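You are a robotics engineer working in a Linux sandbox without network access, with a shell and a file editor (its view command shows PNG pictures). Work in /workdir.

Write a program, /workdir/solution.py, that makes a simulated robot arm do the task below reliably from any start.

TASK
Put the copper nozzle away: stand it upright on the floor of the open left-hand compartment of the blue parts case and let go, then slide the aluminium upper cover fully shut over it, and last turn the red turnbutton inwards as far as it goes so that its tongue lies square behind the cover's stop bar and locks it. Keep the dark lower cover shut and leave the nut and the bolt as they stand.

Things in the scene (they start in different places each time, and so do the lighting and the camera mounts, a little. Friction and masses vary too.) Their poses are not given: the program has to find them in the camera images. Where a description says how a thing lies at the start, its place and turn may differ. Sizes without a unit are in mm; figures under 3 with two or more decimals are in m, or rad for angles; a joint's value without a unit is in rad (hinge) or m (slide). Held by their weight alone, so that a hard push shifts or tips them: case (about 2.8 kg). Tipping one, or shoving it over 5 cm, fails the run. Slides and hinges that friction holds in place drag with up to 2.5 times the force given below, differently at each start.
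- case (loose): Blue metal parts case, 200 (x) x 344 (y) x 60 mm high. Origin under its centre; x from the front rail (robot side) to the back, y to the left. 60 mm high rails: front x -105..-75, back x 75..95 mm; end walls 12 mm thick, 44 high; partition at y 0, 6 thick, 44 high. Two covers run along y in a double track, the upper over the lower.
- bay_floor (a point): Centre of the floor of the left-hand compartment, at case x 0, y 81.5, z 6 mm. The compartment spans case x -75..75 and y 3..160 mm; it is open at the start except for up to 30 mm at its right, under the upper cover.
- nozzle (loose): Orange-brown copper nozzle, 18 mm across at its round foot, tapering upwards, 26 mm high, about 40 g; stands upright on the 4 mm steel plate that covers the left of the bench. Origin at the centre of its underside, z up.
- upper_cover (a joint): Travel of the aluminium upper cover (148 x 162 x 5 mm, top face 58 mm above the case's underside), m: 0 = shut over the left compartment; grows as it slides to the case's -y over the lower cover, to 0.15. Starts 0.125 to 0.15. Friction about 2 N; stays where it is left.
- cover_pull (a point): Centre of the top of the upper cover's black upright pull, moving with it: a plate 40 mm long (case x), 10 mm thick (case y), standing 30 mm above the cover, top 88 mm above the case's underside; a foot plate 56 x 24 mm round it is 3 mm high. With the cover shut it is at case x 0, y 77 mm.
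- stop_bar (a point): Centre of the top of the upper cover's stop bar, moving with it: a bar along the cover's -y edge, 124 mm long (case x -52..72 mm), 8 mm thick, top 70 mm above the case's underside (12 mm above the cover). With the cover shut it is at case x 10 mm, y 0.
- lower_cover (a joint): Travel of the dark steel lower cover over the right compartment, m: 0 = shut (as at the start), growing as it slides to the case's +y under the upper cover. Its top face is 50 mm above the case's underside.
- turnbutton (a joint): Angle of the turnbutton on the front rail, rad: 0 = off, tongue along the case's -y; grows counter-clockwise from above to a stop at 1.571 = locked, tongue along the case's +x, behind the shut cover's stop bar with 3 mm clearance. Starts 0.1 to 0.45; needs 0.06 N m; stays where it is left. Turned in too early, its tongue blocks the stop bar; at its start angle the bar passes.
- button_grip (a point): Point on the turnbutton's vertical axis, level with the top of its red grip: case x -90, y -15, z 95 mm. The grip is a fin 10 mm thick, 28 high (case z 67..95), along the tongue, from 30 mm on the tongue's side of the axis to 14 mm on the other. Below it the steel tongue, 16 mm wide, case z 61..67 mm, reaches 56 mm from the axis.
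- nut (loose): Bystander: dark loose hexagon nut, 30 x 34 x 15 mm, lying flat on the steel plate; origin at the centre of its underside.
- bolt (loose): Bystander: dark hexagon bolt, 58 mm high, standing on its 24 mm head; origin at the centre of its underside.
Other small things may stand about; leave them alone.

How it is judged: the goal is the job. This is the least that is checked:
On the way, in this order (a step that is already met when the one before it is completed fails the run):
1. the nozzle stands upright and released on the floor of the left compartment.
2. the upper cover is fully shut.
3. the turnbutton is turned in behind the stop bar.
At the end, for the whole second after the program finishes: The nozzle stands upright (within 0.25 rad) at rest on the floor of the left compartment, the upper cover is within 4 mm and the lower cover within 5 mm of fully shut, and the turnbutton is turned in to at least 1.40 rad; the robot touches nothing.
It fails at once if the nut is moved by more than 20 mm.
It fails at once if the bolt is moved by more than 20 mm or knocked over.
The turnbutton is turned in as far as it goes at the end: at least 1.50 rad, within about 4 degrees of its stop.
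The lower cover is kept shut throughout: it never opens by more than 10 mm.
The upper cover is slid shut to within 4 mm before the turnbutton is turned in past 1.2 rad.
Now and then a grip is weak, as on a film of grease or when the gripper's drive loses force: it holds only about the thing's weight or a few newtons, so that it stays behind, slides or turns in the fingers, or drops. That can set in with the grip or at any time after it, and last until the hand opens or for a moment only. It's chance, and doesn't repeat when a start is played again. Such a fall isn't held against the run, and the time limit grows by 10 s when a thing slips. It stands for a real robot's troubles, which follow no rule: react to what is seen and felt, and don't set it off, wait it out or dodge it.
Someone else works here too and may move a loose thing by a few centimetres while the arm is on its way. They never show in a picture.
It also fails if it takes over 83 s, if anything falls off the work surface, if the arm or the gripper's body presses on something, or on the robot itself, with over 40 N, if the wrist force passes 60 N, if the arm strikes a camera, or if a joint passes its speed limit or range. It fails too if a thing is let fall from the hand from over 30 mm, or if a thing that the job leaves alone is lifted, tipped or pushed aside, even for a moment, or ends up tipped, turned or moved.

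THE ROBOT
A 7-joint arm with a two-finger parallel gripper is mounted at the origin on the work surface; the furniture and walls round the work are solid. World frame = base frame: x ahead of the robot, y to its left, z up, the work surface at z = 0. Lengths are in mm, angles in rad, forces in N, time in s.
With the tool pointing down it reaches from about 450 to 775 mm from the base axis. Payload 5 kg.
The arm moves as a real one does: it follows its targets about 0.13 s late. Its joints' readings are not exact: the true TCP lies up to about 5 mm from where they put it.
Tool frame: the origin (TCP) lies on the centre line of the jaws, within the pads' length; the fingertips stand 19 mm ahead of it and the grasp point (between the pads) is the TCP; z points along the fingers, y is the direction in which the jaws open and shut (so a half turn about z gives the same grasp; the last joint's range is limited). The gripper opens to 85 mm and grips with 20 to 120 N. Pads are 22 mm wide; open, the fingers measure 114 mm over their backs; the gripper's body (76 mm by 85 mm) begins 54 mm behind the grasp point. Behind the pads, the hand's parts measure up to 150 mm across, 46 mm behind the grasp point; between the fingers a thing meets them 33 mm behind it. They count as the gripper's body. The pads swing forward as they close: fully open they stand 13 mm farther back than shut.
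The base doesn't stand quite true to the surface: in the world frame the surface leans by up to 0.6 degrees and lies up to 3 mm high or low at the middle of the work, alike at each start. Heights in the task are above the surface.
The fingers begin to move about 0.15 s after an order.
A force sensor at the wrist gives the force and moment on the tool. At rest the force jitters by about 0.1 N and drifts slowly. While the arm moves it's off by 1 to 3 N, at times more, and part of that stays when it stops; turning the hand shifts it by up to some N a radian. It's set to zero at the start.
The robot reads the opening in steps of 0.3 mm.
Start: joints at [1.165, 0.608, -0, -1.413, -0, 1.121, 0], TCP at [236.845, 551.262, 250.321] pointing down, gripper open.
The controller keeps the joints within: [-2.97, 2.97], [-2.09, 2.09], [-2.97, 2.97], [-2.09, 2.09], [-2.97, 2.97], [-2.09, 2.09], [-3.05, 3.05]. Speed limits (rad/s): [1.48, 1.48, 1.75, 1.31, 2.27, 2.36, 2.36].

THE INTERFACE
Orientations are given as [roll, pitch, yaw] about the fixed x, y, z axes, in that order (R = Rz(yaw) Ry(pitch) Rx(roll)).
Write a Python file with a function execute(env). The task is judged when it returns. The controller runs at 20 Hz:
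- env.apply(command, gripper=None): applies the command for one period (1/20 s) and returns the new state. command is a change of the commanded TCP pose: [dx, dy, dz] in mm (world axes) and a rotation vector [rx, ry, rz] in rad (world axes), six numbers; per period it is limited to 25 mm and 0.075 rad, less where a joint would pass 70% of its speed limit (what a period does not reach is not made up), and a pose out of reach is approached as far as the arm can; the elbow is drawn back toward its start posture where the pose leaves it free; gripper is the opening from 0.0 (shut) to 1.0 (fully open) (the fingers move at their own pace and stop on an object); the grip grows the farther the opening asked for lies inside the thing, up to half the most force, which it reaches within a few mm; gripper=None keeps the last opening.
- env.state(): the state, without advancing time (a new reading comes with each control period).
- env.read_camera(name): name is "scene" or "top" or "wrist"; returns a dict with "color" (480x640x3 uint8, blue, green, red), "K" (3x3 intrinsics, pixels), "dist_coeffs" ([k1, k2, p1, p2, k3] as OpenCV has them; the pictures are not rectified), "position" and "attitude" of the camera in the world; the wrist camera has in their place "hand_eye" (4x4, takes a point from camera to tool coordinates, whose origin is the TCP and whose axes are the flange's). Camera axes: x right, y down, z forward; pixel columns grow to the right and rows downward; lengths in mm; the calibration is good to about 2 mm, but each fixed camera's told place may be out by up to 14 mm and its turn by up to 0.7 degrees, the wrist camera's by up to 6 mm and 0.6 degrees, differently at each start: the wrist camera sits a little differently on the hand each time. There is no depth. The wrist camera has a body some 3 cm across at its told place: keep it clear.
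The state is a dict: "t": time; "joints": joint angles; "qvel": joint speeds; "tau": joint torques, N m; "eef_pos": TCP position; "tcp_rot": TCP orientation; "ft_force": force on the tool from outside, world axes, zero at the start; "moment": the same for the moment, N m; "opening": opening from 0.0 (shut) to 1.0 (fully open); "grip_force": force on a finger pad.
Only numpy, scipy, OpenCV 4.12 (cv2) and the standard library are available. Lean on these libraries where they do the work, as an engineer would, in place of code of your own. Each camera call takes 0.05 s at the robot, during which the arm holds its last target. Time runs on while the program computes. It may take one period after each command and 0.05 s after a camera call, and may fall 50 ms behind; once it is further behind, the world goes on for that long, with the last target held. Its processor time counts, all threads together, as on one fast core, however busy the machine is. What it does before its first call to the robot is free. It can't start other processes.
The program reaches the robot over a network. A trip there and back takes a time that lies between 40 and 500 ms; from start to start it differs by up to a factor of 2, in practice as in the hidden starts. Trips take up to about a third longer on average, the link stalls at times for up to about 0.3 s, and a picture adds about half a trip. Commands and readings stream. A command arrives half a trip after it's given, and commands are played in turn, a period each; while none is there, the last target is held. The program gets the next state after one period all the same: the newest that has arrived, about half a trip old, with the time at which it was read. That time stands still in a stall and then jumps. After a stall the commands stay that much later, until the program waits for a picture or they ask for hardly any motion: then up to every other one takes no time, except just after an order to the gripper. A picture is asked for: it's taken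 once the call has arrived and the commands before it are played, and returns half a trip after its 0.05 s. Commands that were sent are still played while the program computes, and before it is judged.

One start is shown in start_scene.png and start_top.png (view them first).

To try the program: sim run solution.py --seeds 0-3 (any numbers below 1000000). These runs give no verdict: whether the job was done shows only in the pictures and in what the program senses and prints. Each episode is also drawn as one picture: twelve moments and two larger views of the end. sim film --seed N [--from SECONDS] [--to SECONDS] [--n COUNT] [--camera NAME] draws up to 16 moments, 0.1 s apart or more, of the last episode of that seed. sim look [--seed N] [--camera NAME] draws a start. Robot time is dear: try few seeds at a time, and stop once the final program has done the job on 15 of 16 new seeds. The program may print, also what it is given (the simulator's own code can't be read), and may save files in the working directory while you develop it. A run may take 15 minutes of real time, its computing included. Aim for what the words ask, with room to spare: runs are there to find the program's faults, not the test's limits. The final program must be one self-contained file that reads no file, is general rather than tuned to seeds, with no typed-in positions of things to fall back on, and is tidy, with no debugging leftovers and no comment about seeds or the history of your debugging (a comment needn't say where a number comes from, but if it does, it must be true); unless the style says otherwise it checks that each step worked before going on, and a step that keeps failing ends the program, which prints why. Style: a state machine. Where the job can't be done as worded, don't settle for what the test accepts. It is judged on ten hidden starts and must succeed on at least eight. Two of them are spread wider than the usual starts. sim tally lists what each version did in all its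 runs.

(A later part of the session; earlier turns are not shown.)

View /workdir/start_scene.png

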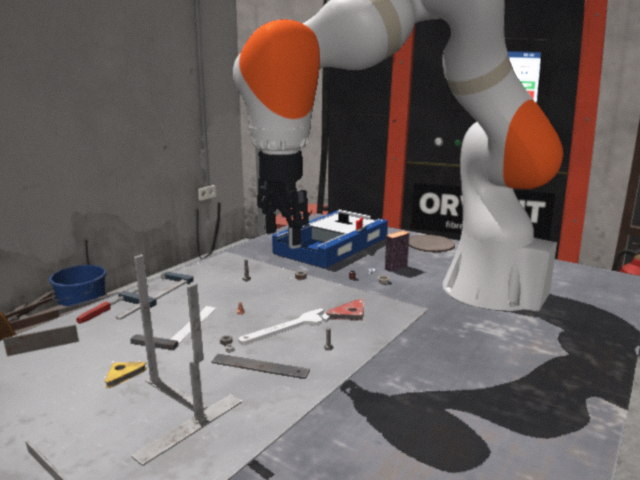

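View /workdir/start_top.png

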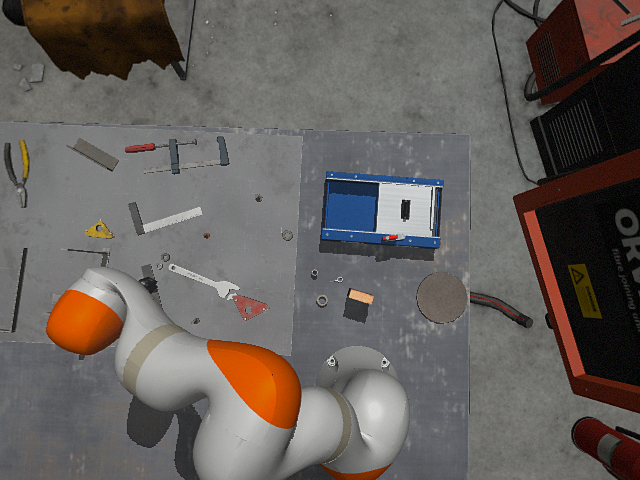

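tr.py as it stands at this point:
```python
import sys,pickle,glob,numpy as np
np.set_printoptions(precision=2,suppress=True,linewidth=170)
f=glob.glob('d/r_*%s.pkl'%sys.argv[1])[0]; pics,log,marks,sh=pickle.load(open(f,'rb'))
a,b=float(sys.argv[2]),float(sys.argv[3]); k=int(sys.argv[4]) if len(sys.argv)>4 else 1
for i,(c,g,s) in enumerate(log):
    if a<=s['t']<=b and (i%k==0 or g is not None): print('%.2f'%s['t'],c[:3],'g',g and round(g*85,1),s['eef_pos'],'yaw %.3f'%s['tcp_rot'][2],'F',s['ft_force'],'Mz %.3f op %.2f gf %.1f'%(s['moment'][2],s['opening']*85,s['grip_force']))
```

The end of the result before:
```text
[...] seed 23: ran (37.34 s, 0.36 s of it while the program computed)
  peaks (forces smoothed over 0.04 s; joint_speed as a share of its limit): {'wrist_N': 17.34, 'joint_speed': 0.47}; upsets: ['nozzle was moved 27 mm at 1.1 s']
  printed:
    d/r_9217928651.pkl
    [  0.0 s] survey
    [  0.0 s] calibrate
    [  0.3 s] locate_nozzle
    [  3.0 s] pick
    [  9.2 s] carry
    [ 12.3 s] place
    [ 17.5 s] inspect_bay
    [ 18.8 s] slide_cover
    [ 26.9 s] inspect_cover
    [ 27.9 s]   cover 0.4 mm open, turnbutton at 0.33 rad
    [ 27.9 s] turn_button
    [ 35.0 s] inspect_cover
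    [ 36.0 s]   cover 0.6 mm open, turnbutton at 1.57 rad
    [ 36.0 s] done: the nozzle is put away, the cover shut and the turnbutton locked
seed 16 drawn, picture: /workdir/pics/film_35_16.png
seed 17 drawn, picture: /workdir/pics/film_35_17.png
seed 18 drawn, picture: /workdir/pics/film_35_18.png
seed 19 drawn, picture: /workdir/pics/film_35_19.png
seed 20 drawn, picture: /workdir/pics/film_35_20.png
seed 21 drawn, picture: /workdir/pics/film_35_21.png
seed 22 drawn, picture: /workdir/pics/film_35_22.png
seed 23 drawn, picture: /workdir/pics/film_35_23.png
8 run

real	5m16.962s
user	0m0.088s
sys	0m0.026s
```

View /workdir/pics/film_35_19.png

```bash
cd /workdir; cat solution.py; python3 tr.py 8062 7.6 9.2 2
```

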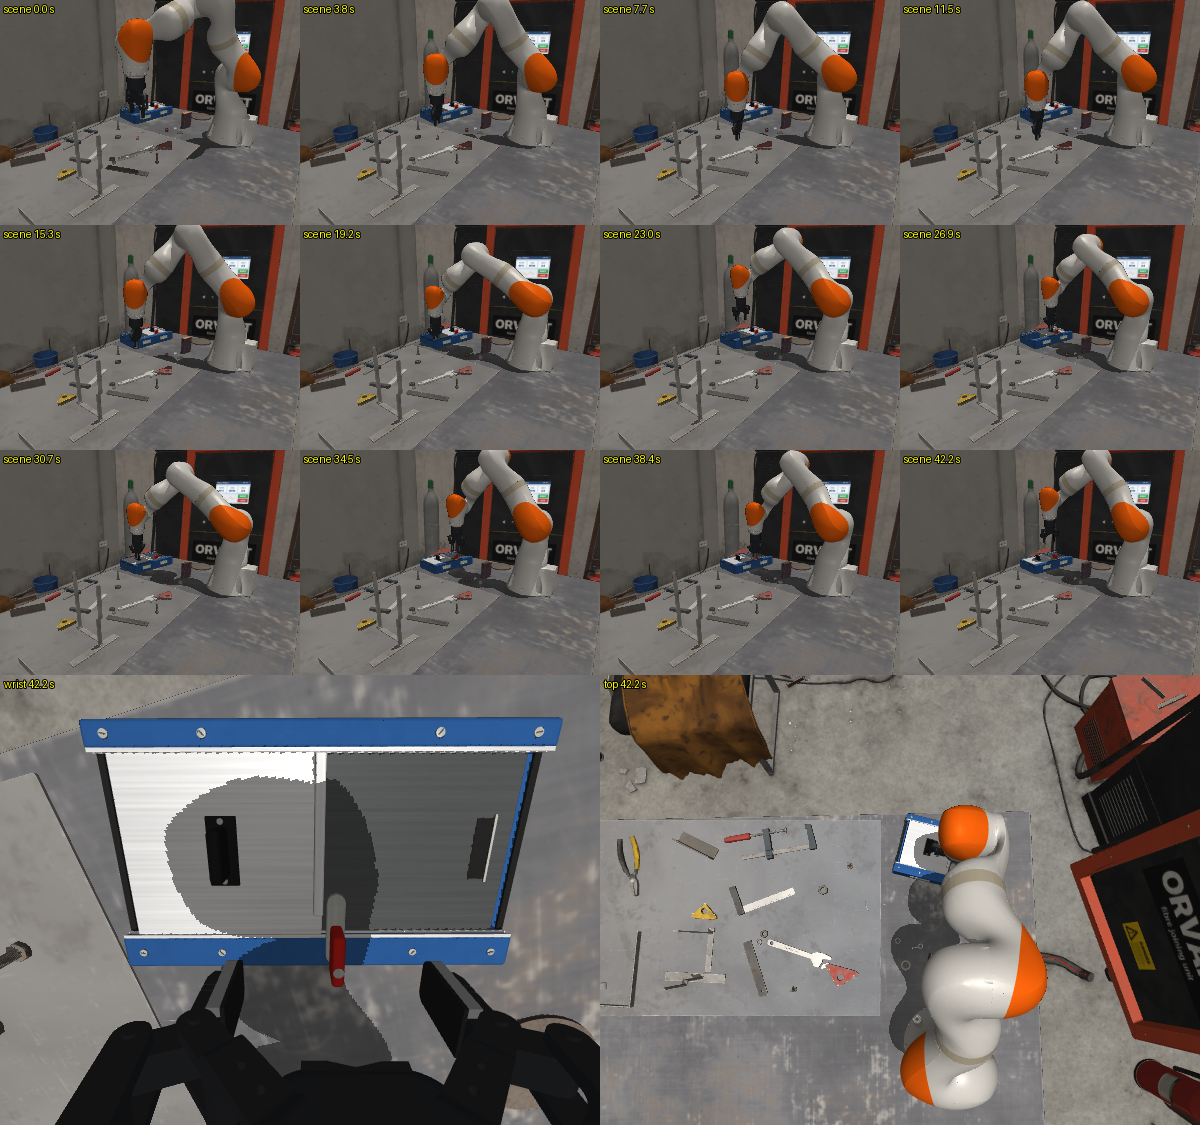

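```text
"""Put the copper nozzle into the parts case, slide the cover shut and lock the turnbutton.

A state machine (class Job) runs the task; every step is checked by sight or touch.
The top camera gives rough places. All fine positions come from the wrist camera, whose
mount is first corrected against the finger pads it sees. Units: mm, rad, N, s.
"""
import itertools
from typing import NamedTuple

import cv2
import numpy as np
from scipy import ndimage
from scipy.optimize import least_squares
from scipy.spatial.transform import Rotation

UP = np.array([0.0, 0.0, 1.0])

# Arm and hand
PERIOD = 0.05
SHOULDER, UPPER_ARM, FOREARM, WRIST_TO_TCP = 360.0, 420.0, 400.0, 280.3
WRIST_SPAN = (418.0, 805.0)          # usable distance from shoulder to wrist
JOINT_SPEEDS = 0.6 * np.array([1.48, 1.48, 1.31, 2.27, 2.36, 2.36])  # joint 3 stays near 0
STROKE = 85.0
TIP = 19.7                           # nearly shut fingertips, ahead of the TCP
PAD_HALF_WIDTH = 11.0
CREEP_LEAD = 0.6                     # the arm is stiff: this lead bounds contact to about 20 N

# Case, in its own frame
SCREWS = np.array([(x, y, 60.5) for x in (85, -90) for y in (155, 85, -85, -155)])
BAY_FLOOR = 6.0
BAY_SPOT = (0.0, 95.0)               # middle of the part that the open cover leaves free
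LEANING_SPOT = (0.0, 72.0)           # leaves room on the left for a leaning hand
PULL_SHUT_Y, PULL_THICKNESS = 77.0, 10.0
LEAST_START_TRAVEL = 125.0
BUTTON_AXIS = np.array([-90.0, -15.0, 0.0])
BUTTON_STOP = np.pi / 2
FIN_THICKNESS = 10.0

# Nozzle
NOZZLE_RINGS = ((9.0, 0.0), (9.0, 7.0), (3.4, 26.0))  # radius and height of its rims
FOOT_MIDDLE = 3.5
LYING_TILT = 1.86                    # of its axis from the vertical, resting on foot and tip
PLATE_TOP = 4.0

# Handling
LOOK_OPENING, GRASP_OPENING = 45.0, 29.0
NOZZLE_GRIP = 14.5                   # opening that presses on the foot with about 35 N
TIP_CLEARANCE = 2.2
LEAST_CLEARANCE = 3.5
RIGHTING_LEAN = 0.92                 # hand's lean when it picks up a lying nozzle to stand it
RELEASE_LEAN = 0.55                  # most lean with which the hand fits into the compartment
SELF_RIGHTING = 0.55                 # let go with less tilt than this, the nozzle stands up
TRAVEL_HEIGHT = 135.0                # TCP height at which the fingers clear everything
CARRY_HEIGHT = 104.0                 # TCP height at which the nozzle clears rails and bolt
MAX_VISITS = 8


class Failure(Exception):
    """The job cannot go on."""


def wrap(angle):
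    return (angle + np.pi) % (2 * np.pi) - np.pi


def heading(angle):
    return np.array([np.cos(angle), np.sin(angle), 0.0])


def azimuth(vector):
    return np.arctan2(vector[1], vector[0])


def at_height(point, z):
    return np.array([point[0], point[1], z])


def box_corners(xs, ys, zs):
    return np.array(list(itertools.product(xs, ys, zs)), float)


# ---------------------------------------------------------------- arm

class Pose(NamedTuple):
    """TCP pose: fingers down, turned by yaw, then leant about the jaw axis (> 0: camera up)."""
    position: np.ndarray
    yaw: float
    lean: float = 0.0

    def moved(self, offset):
        return self._replace(position=self.position + offset)

    def at_height(self, z):
        return self._replace(position=at_height(self.position, z))

    def blend(self, other, share):
        return Pose(*(a + (b - a) * share for a, b in zip(self, other)))

    def rotation(self):
        """Orientation, tipped a little where the wrist would be too near or too far."""
        rotation = Rotation.from_euler("ZXY", [self.yaw, np.pi, self.lean])
        wrist = wrist_centre(self.position, rotation)
        span = np.linalg.norm(wrist)
        tip = np.clip((np.clip(span, *WRIST_SPAN) - span) / WRIST_TO_TCP, -0.25, 0.25)
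        return Rotation.from_rotvec(tip * heading(azimuth(wrist) + np.pi / 2)) * rotation

    def joints(self):
        """Joints 1, 2, 4 (as a bend), 5, 6 and 7 with the elbow straight up."""
        rotation = self.rotation()
        wrist = wrist_centre(self.position, rotation)
        cosine = (wrist @ wrist - UPPER_ARM ** 2 - FOREARM ** 2) / (2 * UPPER_ARM * FOREARM)
        bend = np.arccos(np.clip(cosine, -1, 1))
        shoulder = (np.arctan2(np.hypot(*wrist[:2]), wrist[2])
                    - np.arctan2(FOREARM * np.sin(bend), UPPER_ARM + FOREARM * np.cos(bend)))
        forearm = Rotation.from_euler("ZY", [azimuth(wrist), shoulder + bend])
        hand = forearm.inv() * rotation * Rotation.from_euler("z", np.pi)
        return np.r_[azimuth(wrist), shoulder, bend, hand.as_euler("ZYZ")]

    def reachable(self, margin=0.0):
        _, shoulder, bend, roll, pitch, twist = self.joints()
        return (shoulder < 1.9 and 0.25 + 2 * margin < bend < 2.085 - margin and abs(roll) < 1.9
                and 0.35 + margin < pitch < 1.95 - margin and abs(twist) < 2.8 - margin)


def wrist_centre(position, rotation):
    """Centre of the wrist, from the shoulder."""
    return position - rotation.apply([0, 0, WRIST_TO_TCP]) - SHOULDER * UP


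def usable_yaw(yaw, position):
    """The same yaw, on the turn that keeps the last joint in its range."""
    return azimuth(position) + wrap(yaw - azimuth(position))


class Arm:
    """Streams motions to the controller and keeps track of the commanded pose."""

    def __init__(self, env):
        self.env = env
        self.state = env.state()
        self.position = self.tcp
        self.rotation = self.attitude
        self.pose = Pose(self.tcp, self.state["tcp_rot"][2])
        self.mount_shift = np.zeros(3)

    @property
    def tcp(self):
        return np.array(self.state["eef_pos"])

    @property
    def attitude(self):
        return Rotation.from_euler("xyz", self.state["tcp_rot"])

    @property
    def force(self):
        return np.array(self.state["ft_force"])

    @property
    def opening(self):
        return self.state["opening"] * STROKE

    def step(self, pose=None, opening=None):
        """Command one period."""
        if pose is not None:
            self.pose = pose
        rotation = self.pose.rotation()
        command = np.r_[self.pose.position - self.position,
                        (rotation * self.rotation.inv()).as_rotvec()]
        self.state = self.env.apply(command, None if opening is None else opening / STROKE)
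        self.position, self.rotation = self.pose.position, rotation

    def move(self, goal, speed=400.0, opening=None, until=None):
        """Move smoothly in a straight line; False if `until` cut the move short."""
        start = self.pose
        shares = np.linspace(0, 1, 11)
        path = np.array([start.blend(goal, share).joints() for share in shares])
        tool_time = max(np.linalg.norm(goal.position - start.position) / speed,
                        np.hypot(goal.yaw - start.yaw, goal.lean - start.lean) / 1.3, 1e-3)
        legs = np.maximum((np.abs(wrap(np.diff(path, axis=0))) / JOINT_SPEEDS).max(axis=1),
                          tool_time * np.diff(shares))
        schedule = np.r_[0, np.cumsum(legs)]
        ramp = np.clip(schedule[-1], 0.15, 0.4)
        times = np.arange(0.5 * PERIOD, max(schedule[-1], ramp) + ramp, PERIOD)
        pace = np.minimum(np.minimum(times, times[::-1]) / ramp, 1.0)
        for share in np.interp(np.cumsum(pace) / pace.sum() * schedule[-1], schedule, shares):
            self.step(start.blend(goal, share), opening)
            opening = None
            if until is not None and until():
                return False
        return True

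    def travel(self, goal, height=TRAVEL_HEIGHT, opening=None, **options):
        """Go to a pose, by way of a safe height unless it lies straight above or below."""
        if (np.linalg.norm((goal.position - self.pose.position)[:2]) < 6
                and np.hypot(goal.yaw - self.pose.yaw, goal.lean - self.pose.lean) < 0.1):
            height = -np.inf
        if self.pose.position[2] < height - 1:
            if not self.move(self.pose.at_height(height), **options):
                return False
        if goal.position[2] < height - 1:
            if not self.move(goal.at_height(height), opening=opening, **options):
                return False
        return self.move(goal, opening=opening, **options)

    def settle(self):
        """Wait until the arm rests at its pose, making up what the controller left out."""
        for _ in range(3):
            resting, time = 0, self.state["t"]
            for _ in range(50):
                self.step()
                gap = np.linalg.norm(self.tcp - self.position)
                turn = (self.attitude * self.rotation.inv()).magnitude()
                if (gap < 0.25 and turn < 0.002) or (gap < 0.8 and turn < 0.005 and resting >= 2):
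                    return
                if self.state["t"] > time:
                    time = self.state["t"]
                    resting = resting + 1 if np.abs(self.state["qvel"]).max() < 0.012 else 0
                if resting >= 14:
                    break
            if gap < 2.0 and turn < 0.01:
                return
            goal = self.pose
            self.position, self.rotation = self.tcp, self.attitude
            self.pose = Pose(self.tcp, *self._yaw_and_lean())
            self.move(goal, speed=100.0)
        raise Failure("the arm does not reach its commanded pose")

    def _yaw_and_lean(self):
        yaw, _, lean = (self.attitude * Rotation.from_euler("x", np.pi)).as_euler("ZXY")
        return self.pose.yaw + wrap(yaw - self.pose.yaw), -lean

    def creep(self, direction, distance, force, lead=CREEP_LEAD, patience=20, until=None):
        """Feel forward until something pushes back with `force`; False if nothing did."""
        start, origin, baseline = self.pose, self.tcp, self.force
        ordered, waited = 0.0, 0
        while waited < (patience if ordered >= distance else 40):
            done = (self.tcp - origin) @ direction
            if (baseline - self.force) @ direction > force:
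                self.step(start.moved(done * direction))
                return True
            if until is not None and until():
                break
            advance = min(ordered + lead / 3, done + lead, distance) - ordered
            waited = waited + 1 if advance < 0.01 else 0
            ordered += advance
            self.step(start.moved(ordered * direction))
        return False

    def grip(self, opening):
        """Order an opening and wait until the fingers are there or have stopped on something."""
        before = self.opening
        self.step(opening=opening)
        time, last, resting = self.state["t"], before, 0
        for _ in range(40):
            self.step()
            if self.state["t"] > time:
                started = abs(self.opening - before) > 1.0
                resting = resting + 1 if started and abs(self.opening - last) < 0.4 else 0
                time, last = self.state["t"], self.opening
            if resting >= 2:
                return

    def look(self):
        """Wrist picture, taken at rest."""
        self.settle()
        shot = self.env.read_camera("wrist")
        self.state = self.env.state()
        mount = np.array(shot["hand_eye"])
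        return View(shot, self.attitude.as_matrix() @ mount[:3, :3],
                    self.tcp + self.attitude.apply(mount[:3, 3] + self.mount_shift))

    def look_from_top(self):
        shot = self.env.read_camera("top")
        return View(shot, Rotation.from_euler("xyz", shot["attitude"]).as_matrix(),
                    np.array(shot["position"]))


# ---------------------------------------------------------------- pictures

class View:
    """A rectified picture with its camera's pose."""

    def __init__(self, shot, rotation, position):
        self.K = np.array(shot["K"])
        self.rotation, self.position = rotation, position
        rectified = cv2.undistort(shot["color"], self.K, np.array(shot["dist_coeffs"]))
        self.colour = cv2.GaussianBlur(rectified.astype(np.float32), (3, 3), 0.5)
        self.grey = cv2.cvtColor(self.colour, cv2.COLOR_BGR2GRAY)
        blue, _, red = cv2.split(self.colour)
        self.warmth = (red - blue) / (red + blue + 15)  # hardly changed by shadows

    def project(self, points):
        rays = (points - self.position) @ self.rotation @ self.K.T
        return rays[..., :2] / rays[..., 2:]

    def on_plane(self, pixels, z):
        pixels = np.asarray(pixels, float)
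        homogeneous = np.concatenate([pixels, np.ones_like(pixels[..., :1])], axis=-1)
        rays = homogeneous @ np.linalg.inv(self.K).T @ self.rotation.T
        return self.position + rays * (z - self.position[2]) / rays[..., 2:]

    def scale(self, point):
        """Pixels per mm at a point."""
        return self.K[0, 0] / ((point - self.position) @ self.rotation[:, 2])


def sample(image, pixels, outside=0.0):
    return ndimage.map_coordinates(image, [pixels[..., 1], pixels[..., 0]], order=1, cval=outside)


def blobs(mask, smallest, largest):
    """Pixel lists (column, row) of the mask's connected parts within an area range."""
    count, labels, stats, _ = cv2.connectedComponentsWithStats(mask.astype(np.uint8), connectivity=4)
    found = []
    for label in range(1, count):
        left, top, width, height, area = stats[label]
        if smallest <= area <= largest:
            inside = labels[top:top + height, left:left + width] == label
            found.append(np.argwhere(inside)[:, ::-1] + (left, top))
    return found


OUTLINE_DIRECTIONS = np.array([heading(a)[:2] for a in np.arange(24) * np.pi / 12]).T


def outline(pixels):
    """How far a set of image points extends in each direction: its convex outline."""
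    return (pixels @ OUTLINE_DIRECTIONS).max(axis=0)


def blob_outline(pixels):
    return outline(pixels) + 0.3


def rms(values):
    return float(np.sqrt(np.mean(np.square(values))))


def pad_edges():
    """Points on the edges of the open hand's black pad faces, their tangents and outward sides."""
    half_width, inner, outer, tip = 10.6, 42.4, 44.3, 5.9
    middle = (0.45, 0.3, 0.0)
    points, tangents, outwards = [], [], []
    for side in (-1, 1):
        for start, end, outward in (
                ((half_width - 2, inner, tip), (2 - half_width, inner, tip), -1),
                ((half_width, outer, tip - 3), (half_width, outer, tip - 28), 1),
                ((-half_width, inner, tip - 4), (-half_width, inner, tip - 20), -1)):
            line = np.linspace(start, end, 14) * (1, side, 1) + middle
            points += list(line)
            tangents += [line[1] - line[0]] * len(line)
            outwards += [(0, side * outward, 0)] * len(line)
    return np.array(points), np.array(tangents), np.array(outwards)


def measure_mount_shift(view, tcp, attitude):
    """Shift of the wrist camera from where the view has it (tool axes); None if unclear."""
    points, tangents, outwards = pad_edges()

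    def pixels(tool_points):
        return view.project(tool_points @ attitude.as_matrix().T + tcp)

    normals = (pixels(points + tangents) - pixels(points))[:, ::-1] * (1, -1)
< truncated lines 364-931 >
...nd around.clearance(righting) > 8:
                return righting.yaw, righting.lean, 0.0
            yaws = [(nozzle.bearing + flip + skew, 20 * abs(skew))
                    for flip in (0, np.pi) for skew in (0, -0.3, 0.3)]
        options = []
        for (yaw, penalty), offset in itertools.product(yaws, (0.0, -5.0, 5.0)):
            pose = grasp_pose(nozzle, yaw, 0.0, offset)
            if pose.reachable() and around.clearance(pose) > LEAST_CLEARANCE:
                penalty += abs(offset) + 2 * abs(pose.yaw - yaw_now)
                options.append((around.merit(pose) - penalty, (pose.yaw, 0.0, offset)))
        return max(options, default=(0, None))[1]

    def search(self):
        """Look for the nozzle from high up: where it was lost, over the case, and where it first stood."""
        arm = self.arm
        places = [arm.pose.position, self.case.world([0, 60, 0])]
        if self.home is not None:
            places.append(self.home)
        places += [1.2 * places[0], 0.8 * places[0]]
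        for place in places:
            place = np.clip(np.hypot(*place[:2]), 400, 740) * heading(azimuth(place))
            arm.travel(Pose(at_height(place, 230.0), 0.5 * azimuth(place)), opening=STROKE)
            nozzle = find_nozzle([self.look_around()], at_height(place, 15.0), 330.0)
            if nozzle is not None:
                self.candidates = [nozzle.foot()]
                return self.locate_nozzle
        raise Failure("the nozzle is nowhere to be seen")

    # -- the nozzle

    def pick(self):
        """Check the nozzle's place from close by, then grip its foot."""
        arm = self.arm
        yaw, lean, offset = self.grasp
        above = grasp_pose(self.nozzle, yaw, lean, offset).moved(55 * UP)
        arm.travel(above, speed=300.0, opening=LOOK_OPENING)
        nozzle = refind_nozzle(arm.look(), self.nozzle)
        if nozzle is None or np.linalg.norm(nozzle.foot() - self.nozzle.foot()) > 6:
            return self.retry("the nozzle has moved", self.locate_nozzle)
        grasp = grasp_pose(nozzle, yaw + nozzle.bearing - self.nozzle.bearing, lean, offset)
        unloaded = arm.force
        if not arm.move(grasp.moved(5 * UP), speed=70.0, opening=GRASP_OPENING,
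                        until=lambda: np.linalg.norm(arm.force - unloaded) > 10):
            self.let_go(GRASP_OPENING)
            return self.retry("the fingers met something beside the nozzle", self.locate_nozzle)
        arm.settle()
        if arm.creep(-UP, 5.0, 3.0, patience=5):
            arm.move(arm.pose.moved(1.8 * UP))  # the pads swing forward as they close
        arm.settle()
        arm.grip(NOZZLE_GRIP)
        if arm.opening > NOZZLE_GRIP + 5 or arm.state["grip_force"] < 10:
            self.let_go(GRASP_OPENING)
            return self.retry("no firm grip on the nozzle's foot", self.locate_nozzle)
        to_tool = arm.attitude.inv()
        foot, axis = to_tool.apply(nozzle.foot() - arm.tcp), to_tool.apply(nozzle.rotation.apply(UP))
        self.hold = Hold(foot[0], foot[2], np.arctan2(-axis[0], -axis[2]))

        arm.move(arm.pose.moved(8 * UP), speed=40.0)
        arm.settle()
        if arm.state["grip_force"] < 10:
            arm.grip(GRASP_OPENING)
            return self.retry("the nozzle does not come up with the hand", self.pick)
        return self.carry if self.can_stand() else self.lay_down

    def can_stand(self):
        return abs(self.hold.turn) < RELEASE_LEAN + SELF_RIGHTING

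    def carry_height(self):
        """High enough for the way to the bay: higher from beyond the pull and the turnbutton."""
        start = self.arm.pose.position
        near_knobs = self.case.local(start)[1] < 60
        return max(TRAVEL_HEIGHT if near_knobs else CARRY_HEIGHT, start[2])

    def carry(self):
        """Bring the nozzle over the compartment and look at both."""
        arm, height = self.arm, self.carry_height()
        over = self.standing_pose().at_height(height)._replace(lean=0.0)
        if not arm.travel(over, height, speed=220.0, until=self.nozzle_lost):
            return self.dropped()
        view = self.look_at_case()
        if view is None:
            arm.move(over.at_height(height + 50), until=self.nozzle_lost)
            view = self.look_at_case()
        hold = view and find_hold(view, arm.tcp, arm.attitude, self.hold)
        if self.nozzle_lost():
            return self.dropped()
        if hold is None:
            return self.look_again("the case and the held nozzle", self.carry)
        self.hold = hold
        return self.place if self.can_stand() else self.retry("the nozzle turned in the hand", self.lay_down)

    def standing_pose(self):
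        lean = np.clip(-self.hold.turn, -RELEASE_LEAN, RELEASE_LEAN)
        if abs(lean) < 0.25:
            spot, yaw, lean = BAY_SPOT, self.case.yaw, 0.0
        else:  # the hand leans out over the low left end wall
            spot, yaw = LEANING_SPOT, self.case.yaw - np.sign(lean) * np.pi / 2
        return release_pose(self.hold, self.case.world([*spot, BAY_FLOOR]), yaw, lean)

    def place(self):
        """Stand the nozzle on the compartment's floor."""
        held = self.set_down(self.standing_pose(), self.arm.pose.position[2])
        return self.inspect_bay if held else self.dropped()

    def lay_down(self):
        """Lay a toppled nozzle near its first place so that the hand can take it at a slant."""
        around, turn = self.surroundings(self.home), self.hold.turn
        lean = np.clip(np.sign(turn) * LYING_TILT - turn, -0.3, 0.3)
        options = []
        for offset in box_corners((-50, 0, 50, 100), (-50, 0, 50), (0,)):
            for bearing in np.arange(12) * np.pi / 6:
                spot = self.home + offset
                yaws = [usable_yaw(bearing + flip, spot) for flip in (np.pi * (turn > 0), np.pi)]
                turning = abs(yaws[0] - self.arm.pose.yaw) + abs(yaws[1] - 0.5) + abs(yaws[1] - np.pi / 2)
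                options.append((turning + np.linalg.norm(offset) / 60, tuple(spot), bearing, yaws[0]))
        for _, spot, bearing, yaw in sorted(options):
            spot = np.array(spot)
            righting = righting_grasp(Nozzle(spot + 10.5 * UP, LYING_TILT, bearing))
            if not righting.reachable(margin=0.2) or around.merit(righting) < 20:
                continue
            release = release_pose(self.hold, spot, yaw, lean)
            if release.reachable() and around.merit(release) >= 20:
                if not self.set_down(release, self.carry_height(), feel_from=6.0):
                    return self.dropped()
                self.candidates = [spot + 10 * UP]
                return self.locate_nozzle
        raise Failure("there is no room on the plate to stand the toppled nozzle up")

    def set_down(self, release, height, feel_from=3.5):
        """Lower the nozzle until it is felt to touch, and let go; False if it was lost on the way."""
        arm = self.arm
        unloaded = arm.force

        def upset():
            return self.nozzle_lost() or np.linalg.norm(arm.force - unloaded) > 12

        if not (arm.travel(release.moved(28 * UP), height, speed=220.0, until=self.nozzle_lost)
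                and arm.move(release.moved(feel_from * UP), speed=25.0, until=upset)):
            return False
        arm.settle()
        if not arm.creep(-UP, feel_from + 10.0, 3.0, until=self.nozzle_lost):
            if self.nozzle_lost():
                return False
            raise Failure("found no floor under the nozzle")
        arm.step(arm.pose.moved(0.2 * UP))
        self.let_go(GRASP_OPENING)
        return True

    def dropped(self):
        self.let_go(GRASP_OPENING)
        return self.retry("the nozzle slipped out of the hand", self.search)

    def inspect_bay(self):
        """See the whole case: the nozzle must stand in the compartment."""
        self.arm.travel(self.viewpoint([-5, 15, 190]), opening=STROKE)
        view = self.look_at_case()
        if view is None:
            return self.look_again("the case", self.inspect_bay)
        nozzle = find_nozzle([view], self.case.world([0, 85, BAY_FLOOR + 8]), 120.0)
        if nozzle is None:
            return self.retry("the nozzle is not in the compartment", self.search)
        if not (nozzle.upright and self.case.in_bay(nozzle.origin)):
            self.candidates = [nozzle.foot()]
            return self.retry("the nozzle does not stand in the compartment", self.locate_nozzle)
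        travel = find_cover_travel(view, self.case)
        if travel is None:
            return self.look_again("the cover's pull", self.inspect_bay)
        self.travel = travel
        return self.slide_cover

    # -- the cover

    def pull_pose(self, travel, above=0.0):
        """Pads either side of the pull, their tips 10 mm above its foot plate."""
        return self.case.pose([0, PULL_SHUT_Y - travel, 71 + TIP + above])

    def slide_cover(self):
        """Take the pull and push it until the end stop is felt.

        The case slides on the bench almost as easily as the cover does in its track. So the
        pads pinch the pull lightly and rub down it all the way, which presses the case down.
        """
        arm = self.arm
        arm.travel(self.pull_pose(self.travel, 50.0), opening=LOOK_OPENING)
        view = self.look_at_case()
        travel = view and find_cover_travel(view, self.case)
        if travel is None:
            return self.look_again("the cover's pull", self.inspect_cover)
        if np.linalg.norm(self.pull_pose(travel, 50.0).position - arm.tcp) > 4:
            arm.move(self.pull_pose(travel, 50.0))
        arm.move(self.pull_pose(travel), speed=120.0, opening=30.0)
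        arm.settle()
        unloaded, before = arm.force, self.case.origin
        arm.grip(self.pull_pinch)
        arm.move(self.pull_pose(travel, -1.0))

        def push_to(rest):
            pushed = arm.move(self.pull_pose(rest, -1.0 - 0.02 * (travel - rest)), speed=90.0,
                              until=lambda: np.linalg.norm(arm.force - unloaded) > 35)
            arm.settle()
            return pushed

        free = True
        if travel > 30:
            free = push_to(travel - 18)
            seen = find_case(arm.look(), self.case)
            if seen is not None and np.linalg.norm(seen.origin - before) > 6:
                self.pull_pinch -= 0.2
                self.let_go(30.0)
                return self.retry("the case slides along with the cover", self.inspect_cover)
        rest = min(travel, 3.0)
        if free and push_to(rest):
            arm.creep(self.case.axes[:, 1], rest + 2.0, 2.0, lead=0.8)
        self.let_go(30.0)
        return self.inspect_cover

    def inspect_cover(self):
        """The cover must be shut before the turnbutton is touched."""
        self.arm.travel(self.viewpoint([-40, 0, 185]), opening=STROKE)
        view = self.look_at_case()
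        travel = view and find_cover_travel(view, self.case)
        angle = view and find_button_angle(view, self.case)
        if travel is None or angle is None:
            return self.look_again("the pull and the turnbutton", self.inspect_cover)
        self.travel, self.angle = travel, angle
        self.say(f"  cover {travel:.1f} mm open, turnbutton at {angle:.2f} rad")
        if travel > 2.0:
            return self.retry(f"the cover is still {travel:.1f} mm open", self.slide_cover)
        return None if angle > BUTTON_STOP - 0.045 else self.turn_button

    # -- the turnbutton

    def fin_pose(self, angle, above=0.0):
        """Pads on the middle of the fin, their tips 6 mm above the tongue."""
        turn = angle - np.pi / 2
        return self.case.pose(BUTTON_AXIS + 8 * heading(turn) + (73 + TIP + above) * UP, turn)

    def turn_button(self):
        """Grip the fin and turn it about its axis until the stop is felt."""
        arm = self.arm
        arm.travel(self.fin_pose(self.angle, 50.0), opening=LOOK_OPENING)
        view = self.look_at_case()
        angle = view and find_button_angle(view, self.case)
        if angle is None:
            return self.look_again("the turnbutton", self.inspect_cover)
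        if np.linalg.norm(self.fin_pose(angle, 50.0).position - arm.tcp) > 6:
            arm.move(self.fin_pose(angle, 50.0))
        arm.move(self.fin_pose(angle), speed=120.0, opening=28.0)
        arm.settle()
        unloaded, free_torque = arm.force, arm.state["moment"][2]
        arm.grip(FIN_THICKNESS - 1.5)

        lag = self.case.yaw - np.pi / 2
        for _ in range(200):
            reached = arm.state["tcp_rot"][2] - lag
            torque = free_torque - arm.state["moment"][2]
            if (torque > 0.28 or np.linalg.norm(arm.force - unloaded) > 35
                    or reached > BUTTON_STOP + 0.1):
                break
            rate = np.clip(2.5 * (BUTTON_STOP - 0.05 - angle), 0.12, 0.8)
            angle = min(angle + rate * PERIOD, max(reached + 0.03, BUTTON_STOP - 0.05), BUTTON_STOP + 0.11)
            arm.step(self.fin_pose(angle))
        self.let_go(28.0)
        self.trouble = "the turnbutton is not at its stop"
        return self.inspect_cover


def execute(env):
    Job(env).run()
7.62 [0. 0. 0.] g None [402.82 339.94  27.42] yaw 0.353 F [ 0.2   0.06 -0.28] Mz -0.005 op 19.51 gf 0.0
7.72 [0. 0. 0.] g None [402.84 339.95  27.47] yaw 0.353 F [-0.07 -0.13  2.11] Mz -0.008 op 15.08 gf 31.6
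7.82 [0.   0.   0.25] g None [402.83 339.95  27.47] yaw 0.353 F [-0.11 -0.31  2.2 ] Mz 0.008 op 15.08 gf 31.6
7.92 [0.   0.   1.25] g None [402.82 339.96  27.51] yaw 0.353 F [-0.68 -0.24  2.39] Mz -0.003 op 15.08 gf 31.5
8.02 [0.   0.   1.75] g None [402.79 339.93  28.13] yaw 0.353 F [0.01 0.13 0.03] Mz 0.000 op 15.96 gf 13.9
8.12 [0.   0.   0.75] g None [402.8  339.91  30.29] yaw 0.353 F [ 0.06  0.44 -0.16] Mz -0.004 op 15.96 gf 9.6
8.22 [0. 0. 0.] g None [402.84 339.95  33.11] yaw 0.353 F [ 0.28  0.07 -0.23] Mz 0.002 op 15.67 gf 7.7
8.32 [0. 0. 0.] g None [402.89 340.01  34.84] yaw 0.353 F [-0.37  0.39  3.73] Mz -0.005 op 14.78 gf 8.3
8.42 [0. 0. 0.] g 29.0 [402.9  340.02  35.37] yaw 0.353 F [0.07 0.14 2.22] Mz 0.000 op 14.78 gf 6.4
8.52 [0. 0. 0.] g None [402.89 340.01  35.47] yaw 0.353 F [0.3  0.26 1.66] Mz 0.005 op 14.48 gf 6.1
8.62 [0. 0. 0.] g None [402.88 339.99  35.47] yaw 0.353 F [-0.06 -0.03 -0.89] Mz -0.006 op 17.15 gf 0.0
8.72 [0. 0. 0.] g None [402.82 339.94  35.42] yaw 0.353 F [ 0.05  0.29 -0.55] Mz -0.001 op 28.67 gf 0.0
8.82 [0. 0. 0.] g None [402.81 339.95  35.42] yaw 0.353 F [ 0.18  0.33 -0.75] Mz -0.005 op 28.97 gf 0.0
8.87 [ 0.02 -0.    2.61] g 45.0 [402.81 339.94  35.42] yaw 0.353 F [ 0.21  0.09 -0.73] Mz -0.017 op 28.97 gf 0.0
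8.92 [ 0.07 -0.    7.83] g None [402.82 339.94  35.42] yaw 0.353 F [ 0.06  0.36 -0.68] Mz -0.001 op 28.97 gf 0.0
9.02 [ 0.11 -0.01 13.06] g None [402.7  339.83  37.58] yaw 0.353 F [-0.14 -0.52 -2.81] Mz 0.001 op 28.97 gf 0.0
9.12 [ 0.02 -0.    2.61] g None [402.77 339.76  51.22] yaw 0.353 F [-0.97  0.08 -2.64] Mz -0.009 op 38.43 gf 0.0
```

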